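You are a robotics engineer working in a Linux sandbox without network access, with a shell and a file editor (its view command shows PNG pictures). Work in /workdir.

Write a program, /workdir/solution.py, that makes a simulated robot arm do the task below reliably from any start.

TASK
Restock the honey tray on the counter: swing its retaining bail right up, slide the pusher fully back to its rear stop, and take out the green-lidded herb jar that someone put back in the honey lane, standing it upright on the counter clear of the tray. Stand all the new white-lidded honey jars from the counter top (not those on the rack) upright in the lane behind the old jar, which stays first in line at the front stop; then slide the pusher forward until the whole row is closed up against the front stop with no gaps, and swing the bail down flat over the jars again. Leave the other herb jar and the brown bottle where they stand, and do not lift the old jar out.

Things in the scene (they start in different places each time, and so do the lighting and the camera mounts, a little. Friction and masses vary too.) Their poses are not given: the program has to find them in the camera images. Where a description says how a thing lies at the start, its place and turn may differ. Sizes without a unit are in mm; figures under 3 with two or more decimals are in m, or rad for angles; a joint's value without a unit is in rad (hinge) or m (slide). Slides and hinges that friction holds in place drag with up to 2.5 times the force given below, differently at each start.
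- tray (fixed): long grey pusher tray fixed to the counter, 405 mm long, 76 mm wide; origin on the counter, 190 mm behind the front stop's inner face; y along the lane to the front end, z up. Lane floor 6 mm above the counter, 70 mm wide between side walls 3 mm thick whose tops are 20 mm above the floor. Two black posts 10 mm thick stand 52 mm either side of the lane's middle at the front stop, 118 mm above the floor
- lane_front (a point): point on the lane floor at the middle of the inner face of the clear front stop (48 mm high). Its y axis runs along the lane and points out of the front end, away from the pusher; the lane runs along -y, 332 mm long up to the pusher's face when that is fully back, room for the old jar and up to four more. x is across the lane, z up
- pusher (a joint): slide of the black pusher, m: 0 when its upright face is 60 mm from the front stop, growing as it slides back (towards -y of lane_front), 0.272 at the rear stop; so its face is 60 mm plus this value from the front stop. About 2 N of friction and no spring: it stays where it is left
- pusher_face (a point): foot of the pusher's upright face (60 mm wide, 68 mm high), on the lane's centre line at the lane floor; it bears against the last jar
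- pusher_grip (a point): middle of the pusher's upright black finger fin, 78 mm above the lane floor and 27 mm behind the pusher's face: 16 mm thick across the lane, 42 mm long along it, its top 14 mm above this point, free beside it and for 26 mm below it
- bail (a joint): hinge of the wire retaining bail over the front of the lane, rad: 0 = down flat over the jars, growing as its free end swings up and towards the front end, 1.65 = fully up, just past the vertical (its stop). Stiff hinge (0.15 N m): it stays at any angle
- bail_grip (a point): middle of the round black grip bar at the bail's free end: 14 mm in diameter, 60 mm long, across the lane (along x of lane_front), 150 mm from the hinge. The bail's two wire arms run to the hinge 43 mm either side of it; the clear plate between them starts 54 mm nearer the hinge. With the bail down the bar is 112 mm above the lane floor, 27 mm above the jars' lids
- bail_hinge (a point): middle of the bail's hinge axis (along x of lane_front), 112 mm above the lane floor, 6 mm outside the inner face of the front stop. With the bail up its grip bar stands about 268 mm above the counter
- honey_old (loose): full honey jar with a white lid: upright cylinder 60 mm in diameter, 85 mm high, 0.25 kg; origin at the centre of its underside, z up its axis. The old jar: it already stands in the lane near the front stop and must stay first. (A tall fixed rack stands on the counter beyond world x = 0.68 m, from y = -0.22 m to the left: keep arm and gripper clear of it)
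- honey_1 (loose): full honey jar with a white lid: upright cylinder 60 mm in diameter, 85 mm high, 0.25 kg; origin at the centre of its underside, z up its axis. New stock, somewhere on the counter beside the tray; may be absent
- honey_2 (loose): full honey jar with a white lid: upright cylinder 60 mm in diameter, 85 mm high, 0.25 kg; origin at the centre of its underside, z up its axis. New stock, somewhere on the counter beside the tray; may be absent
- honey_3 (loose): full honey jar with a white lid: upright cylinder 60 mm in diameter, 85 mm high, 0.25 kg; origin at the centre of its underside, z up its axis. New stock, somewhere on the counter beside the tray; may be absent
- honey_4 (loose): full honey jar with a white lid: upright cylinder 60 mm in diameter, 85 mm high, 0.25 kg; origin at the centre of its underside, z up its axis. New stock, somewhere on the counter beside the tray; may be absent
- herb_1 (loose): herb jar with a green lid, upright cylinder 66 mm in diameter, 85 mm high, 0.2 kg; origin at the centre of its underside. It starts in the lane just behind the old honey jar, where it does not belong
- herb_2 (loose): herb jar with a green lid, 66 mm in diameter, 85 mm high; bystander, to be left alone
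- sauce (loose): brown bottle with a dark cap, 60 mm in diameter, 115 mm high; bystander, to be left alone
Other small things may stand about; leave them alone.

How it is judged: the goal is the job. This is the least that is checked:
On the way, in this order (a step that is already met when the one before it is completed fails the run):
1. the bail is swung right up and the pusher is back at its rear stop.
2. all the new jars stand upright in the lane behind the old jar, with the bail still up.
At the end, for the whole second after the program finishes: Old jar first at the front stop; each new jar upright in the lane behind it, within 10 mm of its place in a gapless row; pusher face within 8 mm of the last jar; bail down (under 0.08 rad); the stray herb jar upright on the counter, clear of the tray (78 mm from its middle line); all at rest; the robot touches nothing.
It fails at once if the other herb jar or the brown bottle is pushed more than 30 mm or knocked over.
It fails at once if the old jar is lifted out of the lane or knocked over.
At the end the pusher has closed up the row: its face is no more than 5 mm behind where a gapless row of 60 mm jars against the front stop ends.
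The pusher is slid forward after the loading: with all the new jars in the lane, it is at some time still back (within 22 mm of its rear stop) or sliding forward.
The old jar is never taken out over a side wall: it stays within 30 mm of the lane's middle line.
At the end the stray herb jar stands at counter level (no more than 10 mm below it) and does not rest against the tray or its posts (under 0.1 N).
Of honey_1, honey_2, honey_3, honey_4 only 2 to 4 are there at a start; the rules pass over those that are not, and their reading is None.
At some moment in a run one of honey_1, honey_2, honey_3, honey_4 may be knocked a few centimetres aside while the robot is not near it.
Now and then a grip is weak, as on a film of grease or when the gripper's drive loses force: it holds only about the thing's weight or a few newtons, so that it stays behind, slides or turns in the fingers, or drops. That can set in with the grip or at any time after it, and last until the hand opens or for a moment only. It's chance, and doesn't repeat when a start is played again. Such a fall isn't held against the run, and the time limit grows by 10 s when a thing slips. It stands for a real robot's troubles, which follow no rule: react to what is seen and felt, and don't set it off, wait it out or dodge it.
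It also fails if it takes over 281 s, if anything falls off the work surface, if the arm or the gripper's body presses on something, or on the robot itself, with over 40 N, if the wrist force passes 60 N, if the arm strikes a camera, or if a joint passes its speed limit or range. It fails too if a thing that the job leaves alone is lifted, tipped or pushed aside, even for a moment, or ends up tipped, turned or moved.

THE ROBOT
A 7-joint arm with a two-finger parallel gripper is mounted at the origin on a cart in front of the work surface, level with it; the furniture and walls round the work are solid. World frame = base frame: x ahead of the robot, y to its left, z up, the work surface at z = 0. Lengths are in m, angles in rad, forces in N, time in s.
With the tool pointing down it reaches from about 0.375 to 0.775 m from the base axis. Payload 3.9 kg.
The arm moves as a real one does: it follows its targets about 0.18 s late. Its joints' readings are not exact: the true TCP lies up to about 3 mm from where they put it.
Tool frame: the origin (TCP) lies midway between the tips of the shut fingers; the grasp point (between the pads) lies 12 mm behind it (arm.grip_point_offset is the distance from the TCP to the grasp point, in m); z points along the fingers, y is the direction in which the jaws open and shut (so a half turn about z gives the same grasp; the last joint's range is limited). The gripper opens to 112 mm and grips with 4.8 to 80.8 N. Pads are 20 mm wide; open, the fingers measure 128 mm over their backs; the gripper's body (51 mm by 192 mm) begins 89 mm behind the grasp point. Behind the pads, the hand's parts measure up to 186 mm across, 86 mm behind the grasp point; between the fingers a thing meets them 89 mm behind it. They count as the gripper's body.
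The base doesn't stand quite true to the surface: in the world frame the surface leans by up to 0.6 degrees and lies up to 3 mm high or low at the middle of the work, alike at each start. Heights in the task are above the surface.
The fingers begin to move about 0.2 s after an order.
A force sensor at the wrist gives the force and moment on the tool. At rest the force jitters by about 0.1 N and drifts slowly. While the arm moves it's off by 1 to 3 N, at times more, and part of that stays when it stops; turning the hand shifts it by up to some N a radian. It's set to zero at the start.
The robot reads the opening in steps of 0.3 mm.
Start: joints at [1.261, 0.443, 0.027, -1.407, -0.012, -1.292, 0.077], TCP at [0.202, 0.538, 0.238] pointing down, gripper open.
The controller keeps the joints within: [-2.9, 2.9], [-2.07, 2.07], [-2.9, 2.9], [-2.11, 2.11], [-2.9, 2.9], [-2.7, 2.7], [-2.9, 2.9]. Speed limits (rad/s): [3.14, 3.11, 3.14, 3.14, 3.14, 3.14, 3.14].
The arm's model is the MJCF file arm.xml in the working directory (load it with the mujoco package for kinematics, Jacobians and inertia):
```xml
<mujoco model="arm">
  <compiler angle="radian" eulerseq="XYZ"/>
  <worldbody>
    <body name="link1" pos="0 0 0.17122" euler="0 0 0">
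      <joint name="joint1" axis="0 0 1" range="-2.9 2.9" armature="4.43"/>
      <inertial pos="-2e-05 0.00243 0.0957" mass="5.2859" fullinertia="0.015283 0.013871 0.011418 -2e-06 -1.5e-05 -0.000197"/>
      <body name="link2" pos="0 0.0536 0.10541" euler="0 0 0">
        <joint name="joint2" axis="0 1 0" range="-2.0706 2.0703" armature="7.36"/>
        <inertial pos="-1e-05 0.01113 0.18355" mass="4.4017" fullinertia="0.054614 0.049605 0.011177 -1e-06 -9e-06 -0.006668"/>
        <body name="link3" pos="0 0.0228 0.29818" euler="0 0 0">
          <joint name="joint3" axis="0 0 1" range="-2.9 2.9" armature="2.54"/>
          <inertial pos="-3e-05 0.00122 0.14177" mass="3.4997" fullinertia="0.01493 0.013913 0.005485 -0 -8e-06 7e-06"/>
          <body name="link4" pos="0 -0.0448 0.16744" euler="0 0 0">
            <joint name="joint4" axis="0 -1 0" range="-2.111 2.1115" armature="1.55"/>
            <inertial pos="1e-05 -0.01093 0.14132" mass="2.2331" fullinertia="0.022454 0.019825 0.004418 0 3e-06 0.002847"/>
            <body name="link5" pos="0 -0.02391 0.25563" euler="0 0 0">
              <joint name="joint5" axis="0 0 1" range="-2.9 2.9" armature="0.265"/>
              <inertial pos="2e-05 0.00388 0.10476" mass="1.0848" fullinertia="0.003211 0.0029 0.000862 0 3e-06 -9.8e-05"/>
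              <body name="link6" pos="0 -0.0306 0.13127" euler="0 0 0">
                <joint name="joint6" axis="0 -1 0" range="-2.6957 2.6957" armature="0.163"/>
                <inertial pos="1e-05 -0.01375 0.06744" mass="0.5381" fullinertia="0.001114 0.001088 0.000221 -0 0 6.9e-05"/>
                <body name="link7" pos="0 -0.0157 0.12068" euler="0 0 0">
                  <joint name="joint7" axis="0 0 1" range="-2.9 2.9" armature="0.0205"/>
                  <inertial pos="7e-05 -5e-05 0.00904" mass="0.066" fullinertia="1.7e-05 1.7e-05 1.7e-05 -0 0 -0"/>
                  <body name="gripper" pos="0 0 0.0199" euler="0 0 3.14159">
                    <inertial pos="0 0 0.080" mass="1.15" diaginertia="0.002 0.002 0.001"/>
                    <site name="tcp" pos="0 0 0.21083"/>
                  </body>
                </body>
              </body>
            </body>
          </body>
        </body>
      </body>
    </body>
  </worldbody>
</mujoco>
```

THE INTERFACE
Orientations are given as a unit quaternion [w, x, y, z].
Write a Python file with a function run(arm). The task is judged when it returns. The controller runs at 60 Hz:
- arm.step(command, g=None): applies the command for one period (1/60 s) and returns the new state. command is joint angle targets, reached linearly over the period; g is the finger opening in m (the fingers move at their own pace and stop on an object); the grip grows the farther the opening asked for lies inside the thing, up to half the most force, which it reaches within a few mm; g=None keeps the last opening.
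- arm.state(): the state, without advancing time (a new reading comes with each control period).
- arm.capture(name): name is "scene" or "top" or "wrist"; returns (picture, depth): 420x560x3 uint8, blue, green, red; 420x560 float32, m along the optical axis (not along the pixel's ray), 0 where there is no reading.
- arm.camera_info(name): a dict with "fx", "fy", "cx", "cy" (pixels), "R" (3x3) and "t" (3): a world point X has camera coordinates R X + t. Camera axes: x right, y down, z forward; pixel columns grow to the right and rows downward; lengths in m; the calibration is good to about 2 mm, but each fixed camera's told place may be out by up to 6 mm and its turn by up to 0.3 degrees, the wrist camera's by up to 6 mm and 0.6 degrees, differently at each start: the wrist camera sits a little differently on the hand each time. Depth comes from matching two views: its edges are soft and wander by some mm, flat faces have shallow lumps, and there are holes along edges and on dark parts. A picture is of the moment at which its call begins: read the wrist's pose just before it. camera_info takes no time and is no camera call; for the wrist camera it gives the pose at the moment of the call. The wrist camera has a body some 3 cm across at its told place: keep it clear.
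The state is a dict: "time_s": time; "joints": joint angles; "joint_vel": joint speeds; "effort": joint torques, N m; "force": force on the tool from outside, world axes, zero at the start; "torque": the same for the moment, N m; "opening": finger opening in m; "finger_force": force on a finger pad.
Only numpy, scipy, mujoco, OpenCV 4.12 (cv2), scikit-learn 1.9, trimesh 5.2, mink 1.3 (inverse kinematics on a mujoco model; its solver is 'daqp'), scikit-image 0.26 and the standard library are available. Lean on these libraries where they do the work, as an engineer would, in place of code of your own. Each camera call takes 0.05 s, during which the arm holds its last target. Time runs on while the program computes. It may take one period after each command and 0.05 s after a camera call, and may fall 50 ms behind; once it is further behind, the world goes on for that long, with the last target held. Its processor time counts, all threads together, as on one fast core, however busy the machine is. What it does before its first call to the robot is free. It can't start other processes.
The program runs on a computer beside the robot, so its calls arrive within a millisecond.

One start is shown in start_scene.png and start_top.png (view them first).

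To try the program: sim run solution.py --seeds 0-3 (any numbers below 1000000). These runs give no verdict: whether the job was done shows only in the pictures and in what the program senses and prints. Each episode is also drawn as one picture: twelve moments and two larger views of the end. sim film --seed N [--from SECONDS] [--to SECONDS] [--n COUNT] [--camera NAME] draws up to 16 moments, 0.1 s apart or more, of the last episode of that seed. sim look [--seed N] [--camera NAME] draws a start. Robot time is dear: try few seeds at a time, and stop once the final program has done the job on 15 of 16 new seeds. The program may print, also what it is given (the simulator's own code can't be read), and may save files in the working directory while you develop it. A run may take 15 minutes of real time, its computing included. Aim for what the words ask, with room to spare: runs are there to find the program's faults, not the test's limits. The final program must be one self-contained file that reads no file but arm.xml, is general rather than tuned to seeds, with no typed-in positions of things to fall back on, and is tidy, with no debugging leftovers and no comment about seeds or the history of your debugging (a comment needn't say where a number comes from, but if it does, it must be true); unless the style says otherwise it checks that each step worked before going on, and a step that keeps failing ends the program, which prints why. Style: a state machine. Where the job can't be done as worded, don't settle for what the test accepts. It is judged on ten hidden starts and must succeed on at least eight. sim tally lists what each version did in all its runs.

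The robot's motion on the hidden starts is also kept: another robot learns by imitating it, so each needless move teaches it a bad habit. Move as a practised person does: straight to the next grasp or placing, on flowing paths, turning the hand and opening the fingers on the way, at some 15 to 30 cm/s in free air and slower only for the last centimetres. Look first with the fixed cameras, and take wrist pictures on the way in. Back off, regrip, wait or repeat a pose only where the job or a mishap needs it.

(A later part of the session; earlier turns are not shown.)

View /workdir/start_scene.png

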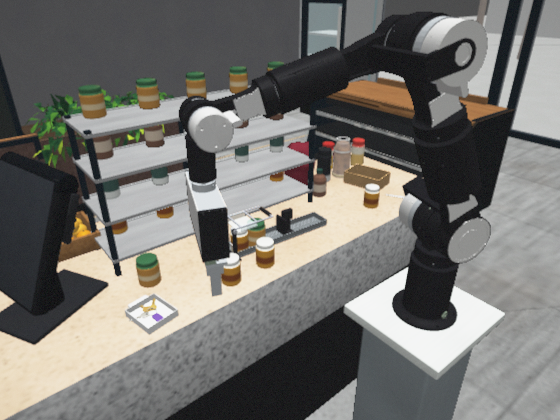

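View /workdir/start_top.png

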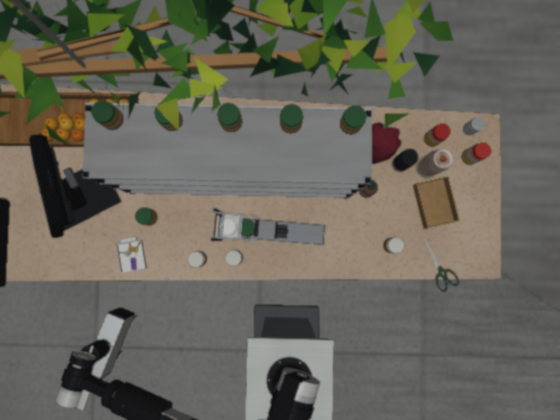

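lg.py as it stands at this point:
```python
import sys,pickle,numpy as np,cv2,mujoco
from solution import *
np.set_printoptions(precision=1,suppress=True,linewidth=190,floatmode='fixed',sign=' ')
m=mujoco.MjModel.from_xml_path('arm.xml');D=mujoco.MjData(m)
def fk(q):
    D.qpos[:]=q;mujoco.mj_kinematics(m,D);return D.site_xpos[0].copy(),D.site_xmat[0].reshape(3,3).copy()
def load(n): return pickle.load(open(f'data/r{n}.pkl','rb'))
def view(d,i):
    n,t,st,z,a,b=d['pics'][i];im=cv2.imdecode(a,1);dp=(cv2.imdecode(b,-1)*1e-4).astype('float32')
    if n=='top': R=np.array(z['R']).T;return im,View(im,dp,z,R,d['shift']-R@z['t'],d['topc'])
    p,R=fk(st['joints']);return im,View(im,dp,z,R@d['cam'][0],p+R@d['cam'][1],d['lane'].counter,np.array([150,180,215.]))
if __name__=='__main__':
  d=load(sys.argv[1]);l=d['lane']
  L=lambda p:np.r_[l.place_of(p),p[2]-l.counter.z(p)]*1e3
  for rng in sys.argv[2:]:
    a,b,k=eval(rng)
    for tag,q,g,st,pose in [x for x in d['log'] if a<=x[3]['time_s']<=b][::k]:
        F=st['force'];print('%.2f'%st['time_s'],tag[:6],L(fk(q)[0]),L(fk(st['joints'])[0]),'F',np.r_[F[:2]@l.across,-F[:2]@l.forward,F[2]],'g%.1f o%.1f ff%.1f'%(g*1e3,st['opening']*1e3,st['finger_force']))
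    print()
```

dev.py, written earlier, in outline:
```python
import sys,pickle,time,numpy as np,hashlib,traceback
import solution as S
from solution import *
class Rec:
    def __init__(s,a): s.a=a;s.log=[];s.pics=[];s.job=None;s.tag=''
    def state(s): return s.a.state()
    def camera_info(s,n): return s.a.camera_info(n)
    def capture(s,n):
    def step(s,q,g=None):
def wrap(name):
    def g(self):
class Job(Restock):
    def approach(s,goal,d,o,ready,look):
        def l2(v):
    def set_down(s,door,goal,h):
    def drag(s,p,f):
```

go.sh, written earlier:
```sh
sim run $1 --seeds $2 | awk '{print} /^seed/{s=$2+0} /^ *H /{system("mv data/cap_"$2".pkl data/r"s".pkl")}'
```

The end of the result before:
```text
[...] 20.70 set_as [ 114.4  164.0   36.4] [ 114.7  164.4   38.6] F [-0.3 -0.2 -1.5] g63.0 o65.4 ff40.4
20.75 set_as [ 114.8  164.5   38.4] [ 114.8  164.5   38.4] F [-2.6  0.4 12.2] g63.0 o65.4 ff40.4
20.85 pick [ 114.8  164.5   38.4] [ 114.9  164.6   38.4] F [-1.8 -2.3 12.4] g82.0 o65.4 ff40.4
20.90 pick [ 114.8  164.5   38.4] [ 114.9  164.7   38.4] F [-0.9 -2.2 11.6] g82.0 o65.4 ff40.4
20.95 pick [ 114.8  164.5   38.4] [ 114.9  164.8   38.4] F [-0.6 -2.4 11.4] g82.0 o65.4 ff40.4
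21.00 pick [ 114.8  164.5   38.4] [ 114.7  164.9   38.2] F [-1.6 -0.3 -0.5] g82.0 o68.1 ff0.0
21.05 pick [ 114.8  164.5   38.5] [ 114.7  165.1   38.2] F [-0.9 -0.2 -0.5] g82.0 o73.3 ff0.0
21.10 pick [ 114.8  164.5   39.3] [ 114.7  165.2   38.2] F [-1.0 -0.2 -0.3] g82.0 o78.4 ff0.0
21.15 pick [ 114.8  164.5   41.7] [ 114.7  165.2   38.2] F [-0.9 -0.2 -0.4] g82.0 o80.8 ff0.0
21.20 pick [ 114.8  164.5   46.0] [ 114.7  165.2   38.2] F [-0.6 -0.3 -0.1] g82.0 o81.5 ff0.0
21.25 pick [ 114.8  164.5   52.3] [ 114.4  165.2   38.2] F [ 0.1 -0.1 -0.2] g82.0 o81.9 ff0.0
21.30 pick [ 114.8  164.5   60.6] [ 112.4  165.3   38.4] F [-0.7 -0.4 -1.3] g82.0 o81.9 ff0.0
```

```bash
cd /workdir; python3 - <<'E'
from lg import *
d=load(1)
for tag,q,g,st,pose in [x for x in d['log'] if 4<=x[3]['time_s']<=6.6][::8]:
    print('%.2f'%st['time_s'],q*1e3,(st['joints']-q)*1e3,st['torque']*10)
E
cat > dev3.py <<'E'
import sys;sys.path.insert(0,'/workdir')
import dev
from dev import *
def grip(self,th,sq):
    r=self.robot;r.opening=th+.006;r.wait(.6)
    for g in np.arange(th+.004,th-.0012,-.0002):
        r.opening=g;r.wait(.12)
    r.wait(.3)
    if th>.015: raise Failure('cut')
    r.opening=th-.0004;r.wait(.5);self.empty_below=0;self.lift=.03
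Job.grip=grip
run=dev.run
E
sh go.sh dev3.py 0;  python3 lg.py 0 3.9,7.8,7 7.8,10.6,5 14,19,7
```

```text
4.00 [  248.8   354.9     0.0 -1888.6    -0.0  -898.1    66.5] [ -2.1  23.3  -0.5 -17.6   0.2  41.0  -1.9] [ 0.1 -9.9  0.1]
4.13 [  257.5   325.7     0.0 -1861.8    -0.0  -954.1    75.2] [-10.7  42.6  -0.4 -33.4   0.3  73.2 -10.6] [  9.4 -17.1   0.2]
4.27 [  274.0   299.9     0.0 -1832.7    -0.0 -1009.0    91.7] [-23.7  43.0  -0.3 -39.8   2.8  79.3 -20.7] [ 13.2 -13.8   0.8]
4.40 [  296.8   278.3     0.0 -1802.8    -0.0 -1060.5   114.5] [-34.4  38.1  -0.7 -42.3   2.3  76.1 -29.3] [-14.3 -17.0   1.6]
4.53 [  325.0   261.1     0.0 -1772.7    -0.0 -1107.8   142.7] [-43.4  32.1  -1.3 -43.2   0.6  70.0 -36.6] [-21.7 -15.7   1.8]
4.67 [  358.2   248.8     0.0 -1742.8    -0.0 -1150.0   175.9] [-50.9  25.5  -2.6 -43.2  -1.5  62.2 -43.2] [-29.8 -14.5   1.9]
4.80 [  395.5   241.5     0.0 -1713.8    -0.0 -1186.3   213.2] [-57.4  18.6  -3.8 -42.1  -3.9  52.8 -48.8] [-38.9 -12.3   2.1]
4.93 [  435.7   238.9     0.0 -1686.2    -0.0 -1216.4   253.5] [-62.5  11.4  -5.1 -39.9  -6.4  42.0 -53.1] [-48.3  -8.7   2.1]
5.07 [  477.9   240.8     0.0 -1660.6    -0.0 -1240.2   295.6] [-66.0   4.2  -6.2 -36.7  -8.7  30.3 -56.0] [-56.5  -3.3   2.1]
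5.20 [  518.6   246.6     0.0 -1638.5    -0.0 -1256.5   336.3] [-64.8  -2.6  -6.3 -32.7  -8.8  19.7 -55.4] [-39.8   3.5   2.3]
5.33 [  545.9   253.0     0.0 -1625.9    -0.0 -1262.7   363.6] [-50.1  -8.6  -6.1 -25.5  -5.9  11.9 -43.0] [-22.5   0.5   1.5]
5.47 [  561.8   257.6     0.0 -1619.3    -0.0 -1264.6   379.6] [-34.5  -9.2  -6.1 -16.7  -5.5   4.3 -29.0] [-22.9   1.7   1.3]
5.60 [  571.2   260.3     0.0 -1615.1    -0.0 -1266.2   388.9] [-24.2  -7.5  -6.1 -11.3  -5.5   1.0 -19.0] [-22.9   4.0   1.2]
5.73 [  576.1   261.5     0.0 -1612.8    -0.0 -1267.3   393.9] [-17.3  -5.3  -6.1  -9.0  -5.5   0.9 -12.3] [-19.1   2.1   1.5]
5.87 [  577.4   261.6     0.0 -1612.0    -0.0 -1268.0   395.1] [-12.1  -3.3  -6.0  -7.2  -5.4   1.0  -7.1] [-18.7   0.2   1.6]
6.00 [  577.4   261.5     0.0 -1611.9    -0.0 -1268.3   395.2] [-9.7 -2.3 -6.1 -6.4 -5.4  1.1 -4.6] [-18.6  -1.4   1.6]
6.13 [  577.5   261.4     0.0 -1611.8    -0.0 -1268.4   395.2] [-9.2 -2.1 -6.1 -6.2 -5.5  1.0 -3.8] [-18.9  -2.3   1.6]
6.27 [  577.5   261.4     0.0 -1611.8    -0.0 -1268.4   395.2] [-9.0 -2.0 -5.9 -5.9 -4.0  1.2 -3.1] [-3.7 -3.1  0.2]
6.40 [  577.5   260.5     0.0 -1609.0    -0.0 -1272.1   395.2] [-6.3 -0.8 -4.7 -6.9  0.3  4.9 -1.8] [-0.1  0.1  0.0]
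6.53 [  577.5   253.0     0.0 -1585.5    -0.0 -1303.1   395.2] [ -2.9   7.3  -2.0 -25.0   0.3  31.9  -1.0] [ 0.1 -0.0  0.1]
seed 0: ran (19.74 s, 0.09 s of it while the program computed)
  peaks (forces smoothed over 0.04 s; joint_speed as a share of its limit): {'wrist_N': 16.17, 'joint_speed': 0.29}
  printed:
    stopped cut
    raise_bail 0.0-11.1 F16 corr[-2.7  0.7 -2. ] stop0 x2.1 b-18.8 | pull_pusher 11.1-18.4 F7
    H 53fc5c
seed 0 drawn, picture: /workdir/pics/film_38_0.png
1 run
3.91 raise_ [   1.2  144.0  106.1] [   1.3  143.6  106.5] F [ 0.6  0.3 -0.2] g20.0 o28.6 ff0.0
4.03 raise_ [   1.2  144.0  106.1] [   1.3  143.7  106.4] F [ 0.4  0.4 -0.0] g20.0 o20.6 ff0.0
4.14 raise_ [   1.2  144.0  106.1] [   1.3  144.0  106.2] F [ 0.5  0.8 -0.2] g20.0 o20.0 ff0.0
4.26 raise_ [   1.2  144.0  106.1] [   1.3  144.3  106.2] F [ 0.7  0.4 -0.0] g18.0 o20.0 ff0.0
4.38 raise_ [   1.2  144.0  106.1] [   1.3  144.3  106.1] F [ 0.6  0.3  0.0] g17.8 o20.0 ff0.0
4.49 raise_ [   1.2  144.0  106.1] [   1.3  144.3  106.1] F [ 0.5  0.3 -0.2] g17.6 o18.2 ff0.0
4.61 raise_ [   1.2  144.0  106.1] [   1.3  144.3  106.1] F [ 0.5  0.3  0.0] g17.4 o17.9 ff0.0
4.72 raise_ [   1.2  144.0  106.1] [   1.3  144.3  106.1] F [ 0.7  0.3 -0.1] g17.4 o17.5 ff0.0
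4.84 raise_ [   1.2  144.0  106.1] [   1.3  144.3  106.1] F [ 0.5  0.2  0.1] g17.2 o17.5 ff0.0
4.96 raise_ [   1.2  144.0  106.1] [   1.3  144.3  106.1] F [ 0.6  0.3 -0.0] g17.0 o17.2 ff0.0
5.08 raise_ [   1.2  144.0  106.1] [   1.3  144.3  106.1] F [ 0.6  0.4 -0.0] g16.8 o17.2 ff0.0
5.19 raise_ [   1.2  144.0  106.1] [   1.3  144.3  106.1] F [ 0.6  0.4 -0.0] g16.6 o16.9 ff0.0
5.31 raise_ [   1.2  144.0  106.1] [   1.3  144.3  106.1] F [ 0.6  0.4 -0.1] g16.4 o16.9 ff0.0
5.42 raise_ [   1.2  144.0  106.1] [   1.3  144.3  106.1] F [ 0.6  0.4 -0.0] g16.2 o16.5 ff0.0
5.54 raise_ [   1.2  144.0  106.1] [   1.3  144.3  106.1] F [ 0.6  0.4 -0.1] g16.0 o16.5 ff0.0
5.66 raise_ [   1.2  144.0  106.1] [   1.3  144.3  106.1] F [ 0.7  0.3 -0.0] g16.0 o16.2 ff0.0
5.78 raise_ [   1.2  144.0  106.1] [   1.3  144.3  106.1] F [ 0.6  0.3  0.2] g15.8 o16.2 ff0.0
5.89 raise_ [   1.2  144.0  106.1] [   1.3  144.3  106.1] F [ 0.4  0.4  0.0] g15.6 o15.8 ff0.0
6.01 raise_ [   1.2  144.0  106.1] [   1.3  144.3  106.1] F [ 0.5  0.3  0.0] g15.4 o15.8 ff0.0
6.12 raise_ [   1.2  144.0  106.1] [   1.3  144.3  106.1] F [ 0.6  0.4  0.0] g15.2 o15.5 ff0.0
6.24 raise_ [   1.2  144.0  106.1] [   1.3  144.3  106.1] F [ 0.4  0.2 -0.0] g15.0 o15.5 ff0.0
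6.36 raise_ [   1.2  144.0  106.1] [   1.3  144.3  106.1] F [ 0.6  0.4 -0.0] g14.8 o15.1 ff0.0
6.47 raise_ [   1.2  144.0  106.1] [   1.3  144.3  106.1] F [ 0.5  0.2  0.2] g14.6 o15.1 ff0.0
6.59 raise_ [   1.2  144.0  106.1] [   1.3  144.3  106.1] F [ 0.6  0.3 -0.0] g14.6 o14.8 ff0.0
6.71 raise_ [   1.2  144.0  106.1] [   1.4  144.4  106.1] F [ 0.7  0.3  0.1] g14.4 o14.8 ff0.0
6.83 raise_ [   1.2  144.0  106.1] [   1.4  144.5  106.1] F [ 0.7  0.3  0.0] g14.2 o14.4 ff0.0
6.94 raise_ [   1.2  144.0  106.1] [   1.4  144.5  106.1] F [ 0.6  1.2  0.0] g14.0 o14.4 ff0.5
7.06 raise_ [   1.2  144.0  106.1] [   1.4  144.6  106.1] F [ 0.7  2.2  0.1] g13.8 o14.1 ff1.0
7.17 raise_ [   1.2  144.0  106.1] [   1.4  144.7  106.1] F [-0.2  2.1 -0.3] g13.6 o14.1 ff0.9
7.29 raise_ [   1.2  144.0  106.1] [   1.4  144.7  106.1] F [-0.2  2.8 -0.2] g13.4 o13.8 ff3.6
7.41 raise_ [   1.2  144.0  106.1] [   1.4  144.7  106.1] F [-0.7  0.8 -0.5] g13.2 o13.8 ff8.2
7.53 raise_ [   1.2  144.0  106.1] [   1.4  144.7  106.2] F [-0.6  0.8 -0.6] g13.2 o13.8 ff13.3
7.64 raise_ [   1.2  144.0  106.1] [   1.4  144.7  106.2] F [-0.5  0.8 -0.5] g13.0 o13.8 ff18.5
7.76 raise_ [   1.2  144.0  106.1] [   1.4  144.7  106.2] F [-0.5  0.8 -0.6] g12.8 o13.4 ff23.5

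7.81 raise_ [   1.2  144.0  106.1] [   1.4  144.8  106.1] F [-0.5  1.0 -0.6] g12.8 o13.4 ff24.5
7.89 raise_ [   1.2  144.0  106.1] [   1.4  144.7  106.1] F [-0.5  1.0 -0.5] g12.8 o13.4 ff29.2
7.97 raise_ [   1.2  144.0  106.1] [   1.4  144.7  106.1] F [-0.6  1.0 -0.6] g12.8 o13.4 ff30.2
8.06 raise_ [   1.2  144.0  106.1] [   1.4  144.7  106.1] F [-0.5  1.0 -0.6] g12.8 o13.4 ff30.2
8.14 raise_ [   1.2  144.0  106.1] [   1.4  144.8  106.1] F [-0.5  1.0 -0.4] g13.6 o13.4 ff30.2
8.22 raise_ [   1.2  144.0  106.1] [   1.4  144.7  106.1] F [-0.5  1.1 -0.5] g13.6 o13.4 ff30.2
8.31 raise_ [   1.2  144.0  106.1] [   1.4  144.7  106.1] F [-0.6  0.9 -0.5] g13.6 o13.8 ff17.9
8.39 raise_ [   1.2  144.0  106.1] [   1.4  144.7  106.1] F [-0.6  0.8 -0.5] g13.6 o13.8 ff8.6
8.47 raise_ [   1.2  144.0  106.1] [   1.4  144.7  106.1] F [-0.5  0.7 -0.5] g13.6 o13.8 ff8.4
8.56 raise_ [   1.2  144.0  106.1] [   1.4  144.7  106.1] F [-0.5  0.6 -0.5] g13.6 o13.8 ff8.4
8.64 raise_ [   1.2  144.0  106.1] [   1.4  144.7  106.1] F [-0.6  0.8 -0.6] g13.6 o13.8 ff8.4
8.72 raise_ [   1.2  144.0  106.1] [   1.4  144.7  106.1] F [-0.5  0.7 -0.6] g13.6 o13.8 ff8.4
8.81 raise_ [   1.2  144.0  106.1] [   1.4  144.7  106.1] F [-0.5  0.8 -0.5] g13.6 o13.8 ff8.4
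8.89 raise_ [   1.2  144.0  107.6] [   1.4  144.7  106.1] F [-0.6  0.7 -0.5] g13.6 o13.8 ff8.4
8.97 raise_ [   1.2  143.8  113.6] [   1.4  144.7  106.2] F [-0.4  0.8 -0.6] g13.6 o13.8 ff8.4
9.06 raise_ [   1.2  142.8  125.0] [   1.2  144.8  106.2] F [ 5.4 -2.3 -2.4] g13.6 o13.8 ff8.3
9.14 raise_ [   1.3  140.3  138.7] [   1.3  144.8  110.4] F [ 5.3 -7.5 -3.2] g13.6 o13.8 ff8.4
9.22 raise_ [   1.5  136.3  152.4] [   1.4  144.1  120.2] F [  0.2 -15.0  -4.9] g13.6 o13.8 ff9.2
9.31 raise_ [   1.5  130.8  165.5] [   1.4  142.2  132.4] F [ -0.2 -14.2  -5.8] g13.6 o13.8 ff9.3
9.39 raise_ [   1.5  124.2  178.1] [   1.5  138.8  145.3] F [ -0.8 -12.1  -5.7] g13.6 o13.8 ff9.0
9.47 raise_ [   1.5  116.4  190.1] [   1.5  134.2  158.0] F [ 0.8 -8.7 -5.9] g13.6 o13.8 ff8.8
9.56 raise_ [   1.5  107.6  201.3] [   1.5  128.3  170.4] F [ 1.6 -6.0 -6.3] g13.6 o13.8 ff8.8
9.64 raise_ [   1.6   98.0  211.6] [   1.4  121.6  182.3] F [ 3.8  2.7 -1.4] g13.6 o13.8 ff9.1
9.72 raise_ [   1.6   87.5  221.2] [   1.5  114.1  193.6] F [ 0.7  4.2 -0.9] g13.6 o13.8 ff9.2
9.81 raise_ [   1.7   76.2  229.7] [   1.6  105.7  204.2] F [-0.5  6.5  2.0] g13.6 o13.8 ff9.4
9.89 raise_ [   1.7   64.2  237.2] [   1.6   96.2  214.3] F [-2.6  7.0  2.7] g13.6 o13.8 ff9.6
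9.97 raise_ [   1.6   51.6  243.5] [   1.7   84.7  224.6] F [-4.2  2.9 -0.7] g13.6 o13.8 ff9.4
10.06 raise_ [   1.6   38.3  248.5] [   1.7   72.0  233.9] F [-2.8  1.5 -0.4] g13.6 o13.8 ff9.4
10.14 raise_ [   1.5   24.7  252.2] [   1.8   59.5  241.2] F [-3.9  4.0  2.8] g13.6 o13.8 ff9.5
10.22 raise_ [   1.4   11.6  254.6] [   1.9   46.6  246.7] F [-5.7  3.9  4.5] g13.6 o13.8 ff9.5
10.31 raise_ [   1.3    1.2  255.7] [   2.0   33.0  250.6] F [-4.3  4.1  3.9] g13.6 o13.8 ff9.4
10.39 raise_ [  1.2  -6.2 256.1] [   2.1   20.3  252.9] F [-3.7  2.4  2.7] g13.6 o13.8 ff9.3
10.47 raise_ [  1.2 -11.6 256.1] [   2.2    9.8  254.1] F [-2.8  2.3  2.3] g13.6 o13.8 ff9.2
10.56 raise_ [  1.1 -15.4 256.0] [   2.3    0.6  254.9] F [-2.5  2.2  1.6] g13.6 o13.8 ff8.9

14.01 pull_p [   0.0  210.2   72.2] [   1.0  208.2   80.4] F [-0.1  1.3  0.2] g38.0 o37.8 ff0.0
14.12 pull_p [   0.0  210.2   72.0] [   0.5  209.2   75.0] F [-0.0  1.0 -0.2] g22.0 o37.8 ff0.0
14.24 pull_p [   0.0  210.2   72.0] [   0.4  209.8   73.1] F [-0.0  1.2  0.1] g22.0 o37.8 ff0.0
14.36 pull_p [   0.0  210.2   72.0] [   0.3  210.1   72.6] F [-0.0  1.2  0.1] g22.0 o32.0 ff0.0
14.47 pull_p [   0.0  210.2   72.0] [   0.2  210.2   72.4] F [ 0.1  1.2  0.2] g22.0 o23.0 ff0.0
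14.59 pull_p [   0.0  210.2   72.0] [   0.1  210.2   72.2] F [ 0.0  1.1  0.0] g22.0 o22.0 ff0.0
14.71 pull_p [   0.0  210.2   72.0] [   0.1  210.2   72.1] F [ 0.1  1.2  0.1] g20.0 o22.0 ff0.0
14.82 pull_p [   0.0  210.2   72.0] [   0.0  210.2   72.1] F [ 0.0  1.2  0.1] g19.8 o22.0 ff0.0
14.94 pull_p [   0.0  210.2   72.0] [   0.0  210.2   72.0] F [ 0.0  1.4  0.1] g19.8 o20.6 ff0.0
15.06 pull_p [   0.0  210.2   72.0] [   0.0  210.2   72.0] F [ 0.0  1.0  0.0] g19.6 o20.0 ff0.0
15.18 pull_p [   0.0  210.2   72.0] [   0.0  210.2   72.0] F [ 0.0  1.2  0.2] g19.4 o19.6 ff0.0
15.29 pull_p [   0.0  210.2   72.0] [   0.0  210.2   72.0] F [-0.1  1.1  0.1] g19.2 o19.6 ff0.0
15.41 pull_p [   0.0  210.2   72.0] [   0.0  210.3   72.0] F [ 0.1  1.3  0.2] g19.0 o19.3 ff0.0
15.53 pull_p [   0.0  210.2   72.0] [   0.0  210.2   72.0] F [-0.0  1.3  0.0] g18.8 o19.3 ff0.0
15.64 pull_p [   0.0  210.2   72.0] [ -0.0 210.3  72.0] F [ 0.0  1.3  0.1] g18.6 o18.9 ff0.0
15.76 pull_p [   0.0  210.2   72.0] [   0.0  210.2   72.0] F [ 0.2  1.2  0.2] g18.4 o18.9 ff0.0
15.88 pull_p [   0.0  210.2   72.0] [   0.0  210.2   72.0] F [ 0.1  1.5  0.2] g18.4 o18.6 ff0.0
15.99 pull_p [   0.0  210.2   72.0] [ -0.0 209.8  72.0] F [-0.0  1.2  0.2] g18.2 o18.6 ff0.0
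16.11 pull_p [   0.0  210.2   72.0] [ -0.1 209.7  72.0] F [ 0.0  1.2 -0.0] g18.0 o18.2 ff0.0
16.23 pull_p [   0.0  210.2   72.0] [ -0.0 209.7  72.0] F [ 0.1  1.1 -0.0] g17.8 o18.2 ff0.0
16.34 pull_p [   0.0  210.2   72.0] [ -0.0 209.7  72.0] F [ 0.1  1.2 -0.0] g17.6 o17.9 ff0.0
16.46 pull_p [   0.0  210.2   72.0] [ -0.1 209.7  72.0] F [ 0.1  1.2  0.1] g17.4 o17.9 ff0.0
16.57 pull_p [   0.0  210.2   72.0] [ -0.0 209.7  72.0] F [ 0.0  1.1  0.1] g17.2 o17.5 ff0.0
16.69 pull_p [   0.0  210.2   72.0] [ -0.0 209.7  72.0] F [-0.0  1.1  0.1] g17.0 o17.5 ff0.0
16.81 pull_p [   0.0  210.2   72.0] [ -0.0 209.7  72.0] F [ 0.4  1.1 -0.1] g17.0 o17.2 ff0.2
16.93 pull_p [   0.0  210.2   72.0] [   0.1  209.7   72.0] F [ 0.6  1.5 -0.1] g16.8 o17.2 ff0.2
17.04 pull_p [   0.0  210.2   72.0] [   0.1  209.7   72.0] F [ 0.9  2.0 -0.1] g16.6 o16.9 ff0.5
17.16 pull_p [   0.0  210.2   72.0] [   0.2  209.7   72.0] F [ 1.3  2.0 -0.4] g16.4 o16.9 ff0.7
17.27 pull_p [   0.0  210.2   72.0] [   0.3  209.7   72.0] F [ 1.5  2.2 -0.6] g16.2 o16.5 ff0.7
17.39 pull_p [   0.0  210.2   72.0] [   0.4  209.7   72.0] F [ 2.1  2.8 -0.7] g16.0 o16.5 ff0.9
17.51 pull_p [   0.0  210.2   72.0] [   0.5  209.7   72.0] F [ 2.3  3.1 -0.9] g15.8 o16.2 ff1.1
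17.62 pull_p [   0.0  210.2   72.0] [   0.5  209.7   72.0] F [ 2.7  3.4 -1.3] g15.6 o16.2 ff1.4
17.74 pull_p [   0.0  210.2   72.0] [   0.5  209.7   72.0] F [ 2.6  3.5 -1.1] g15.6 o16.2 ff8.4
17.86 pull_p [   0.0  210.2   72.0] [   0.5  209.7   72.0] F [ 2.7  3.3 -1.1] g15.4 o15.8 ff15.3
17.98 pull_p [   0.0  210.2   72.0] [   0.5  209.7   72.0] F [ 2.5  3.3 -0.9] g15.2 o15.8 ff22.2
18.09 pull_p [   0.0  210.2   72.0] [   0.5  209.7   72.0] F [ 2.4  3.5 -0.8] g15.0 o15.8 ff28.2
18.21 pull_p [   0.0  210.2   72.0] [   0.5  209.7   72.0] F [ 2.3  3.4 -0.9] g15.0 o15.8 ff29.9
18.32 pull_p [   0.0  210.2   72.0] [   0.5  209.7   72.0] F [ 2.4  3.5 -0.8] g15.0 o15.8 ff37.3
18.44 pull_p [   0.0  210.2   72.0] [   0.5  209.7   72.0] F [ 2.5  3.4 -0.8] g15.0 o15.8 ff37.3
```

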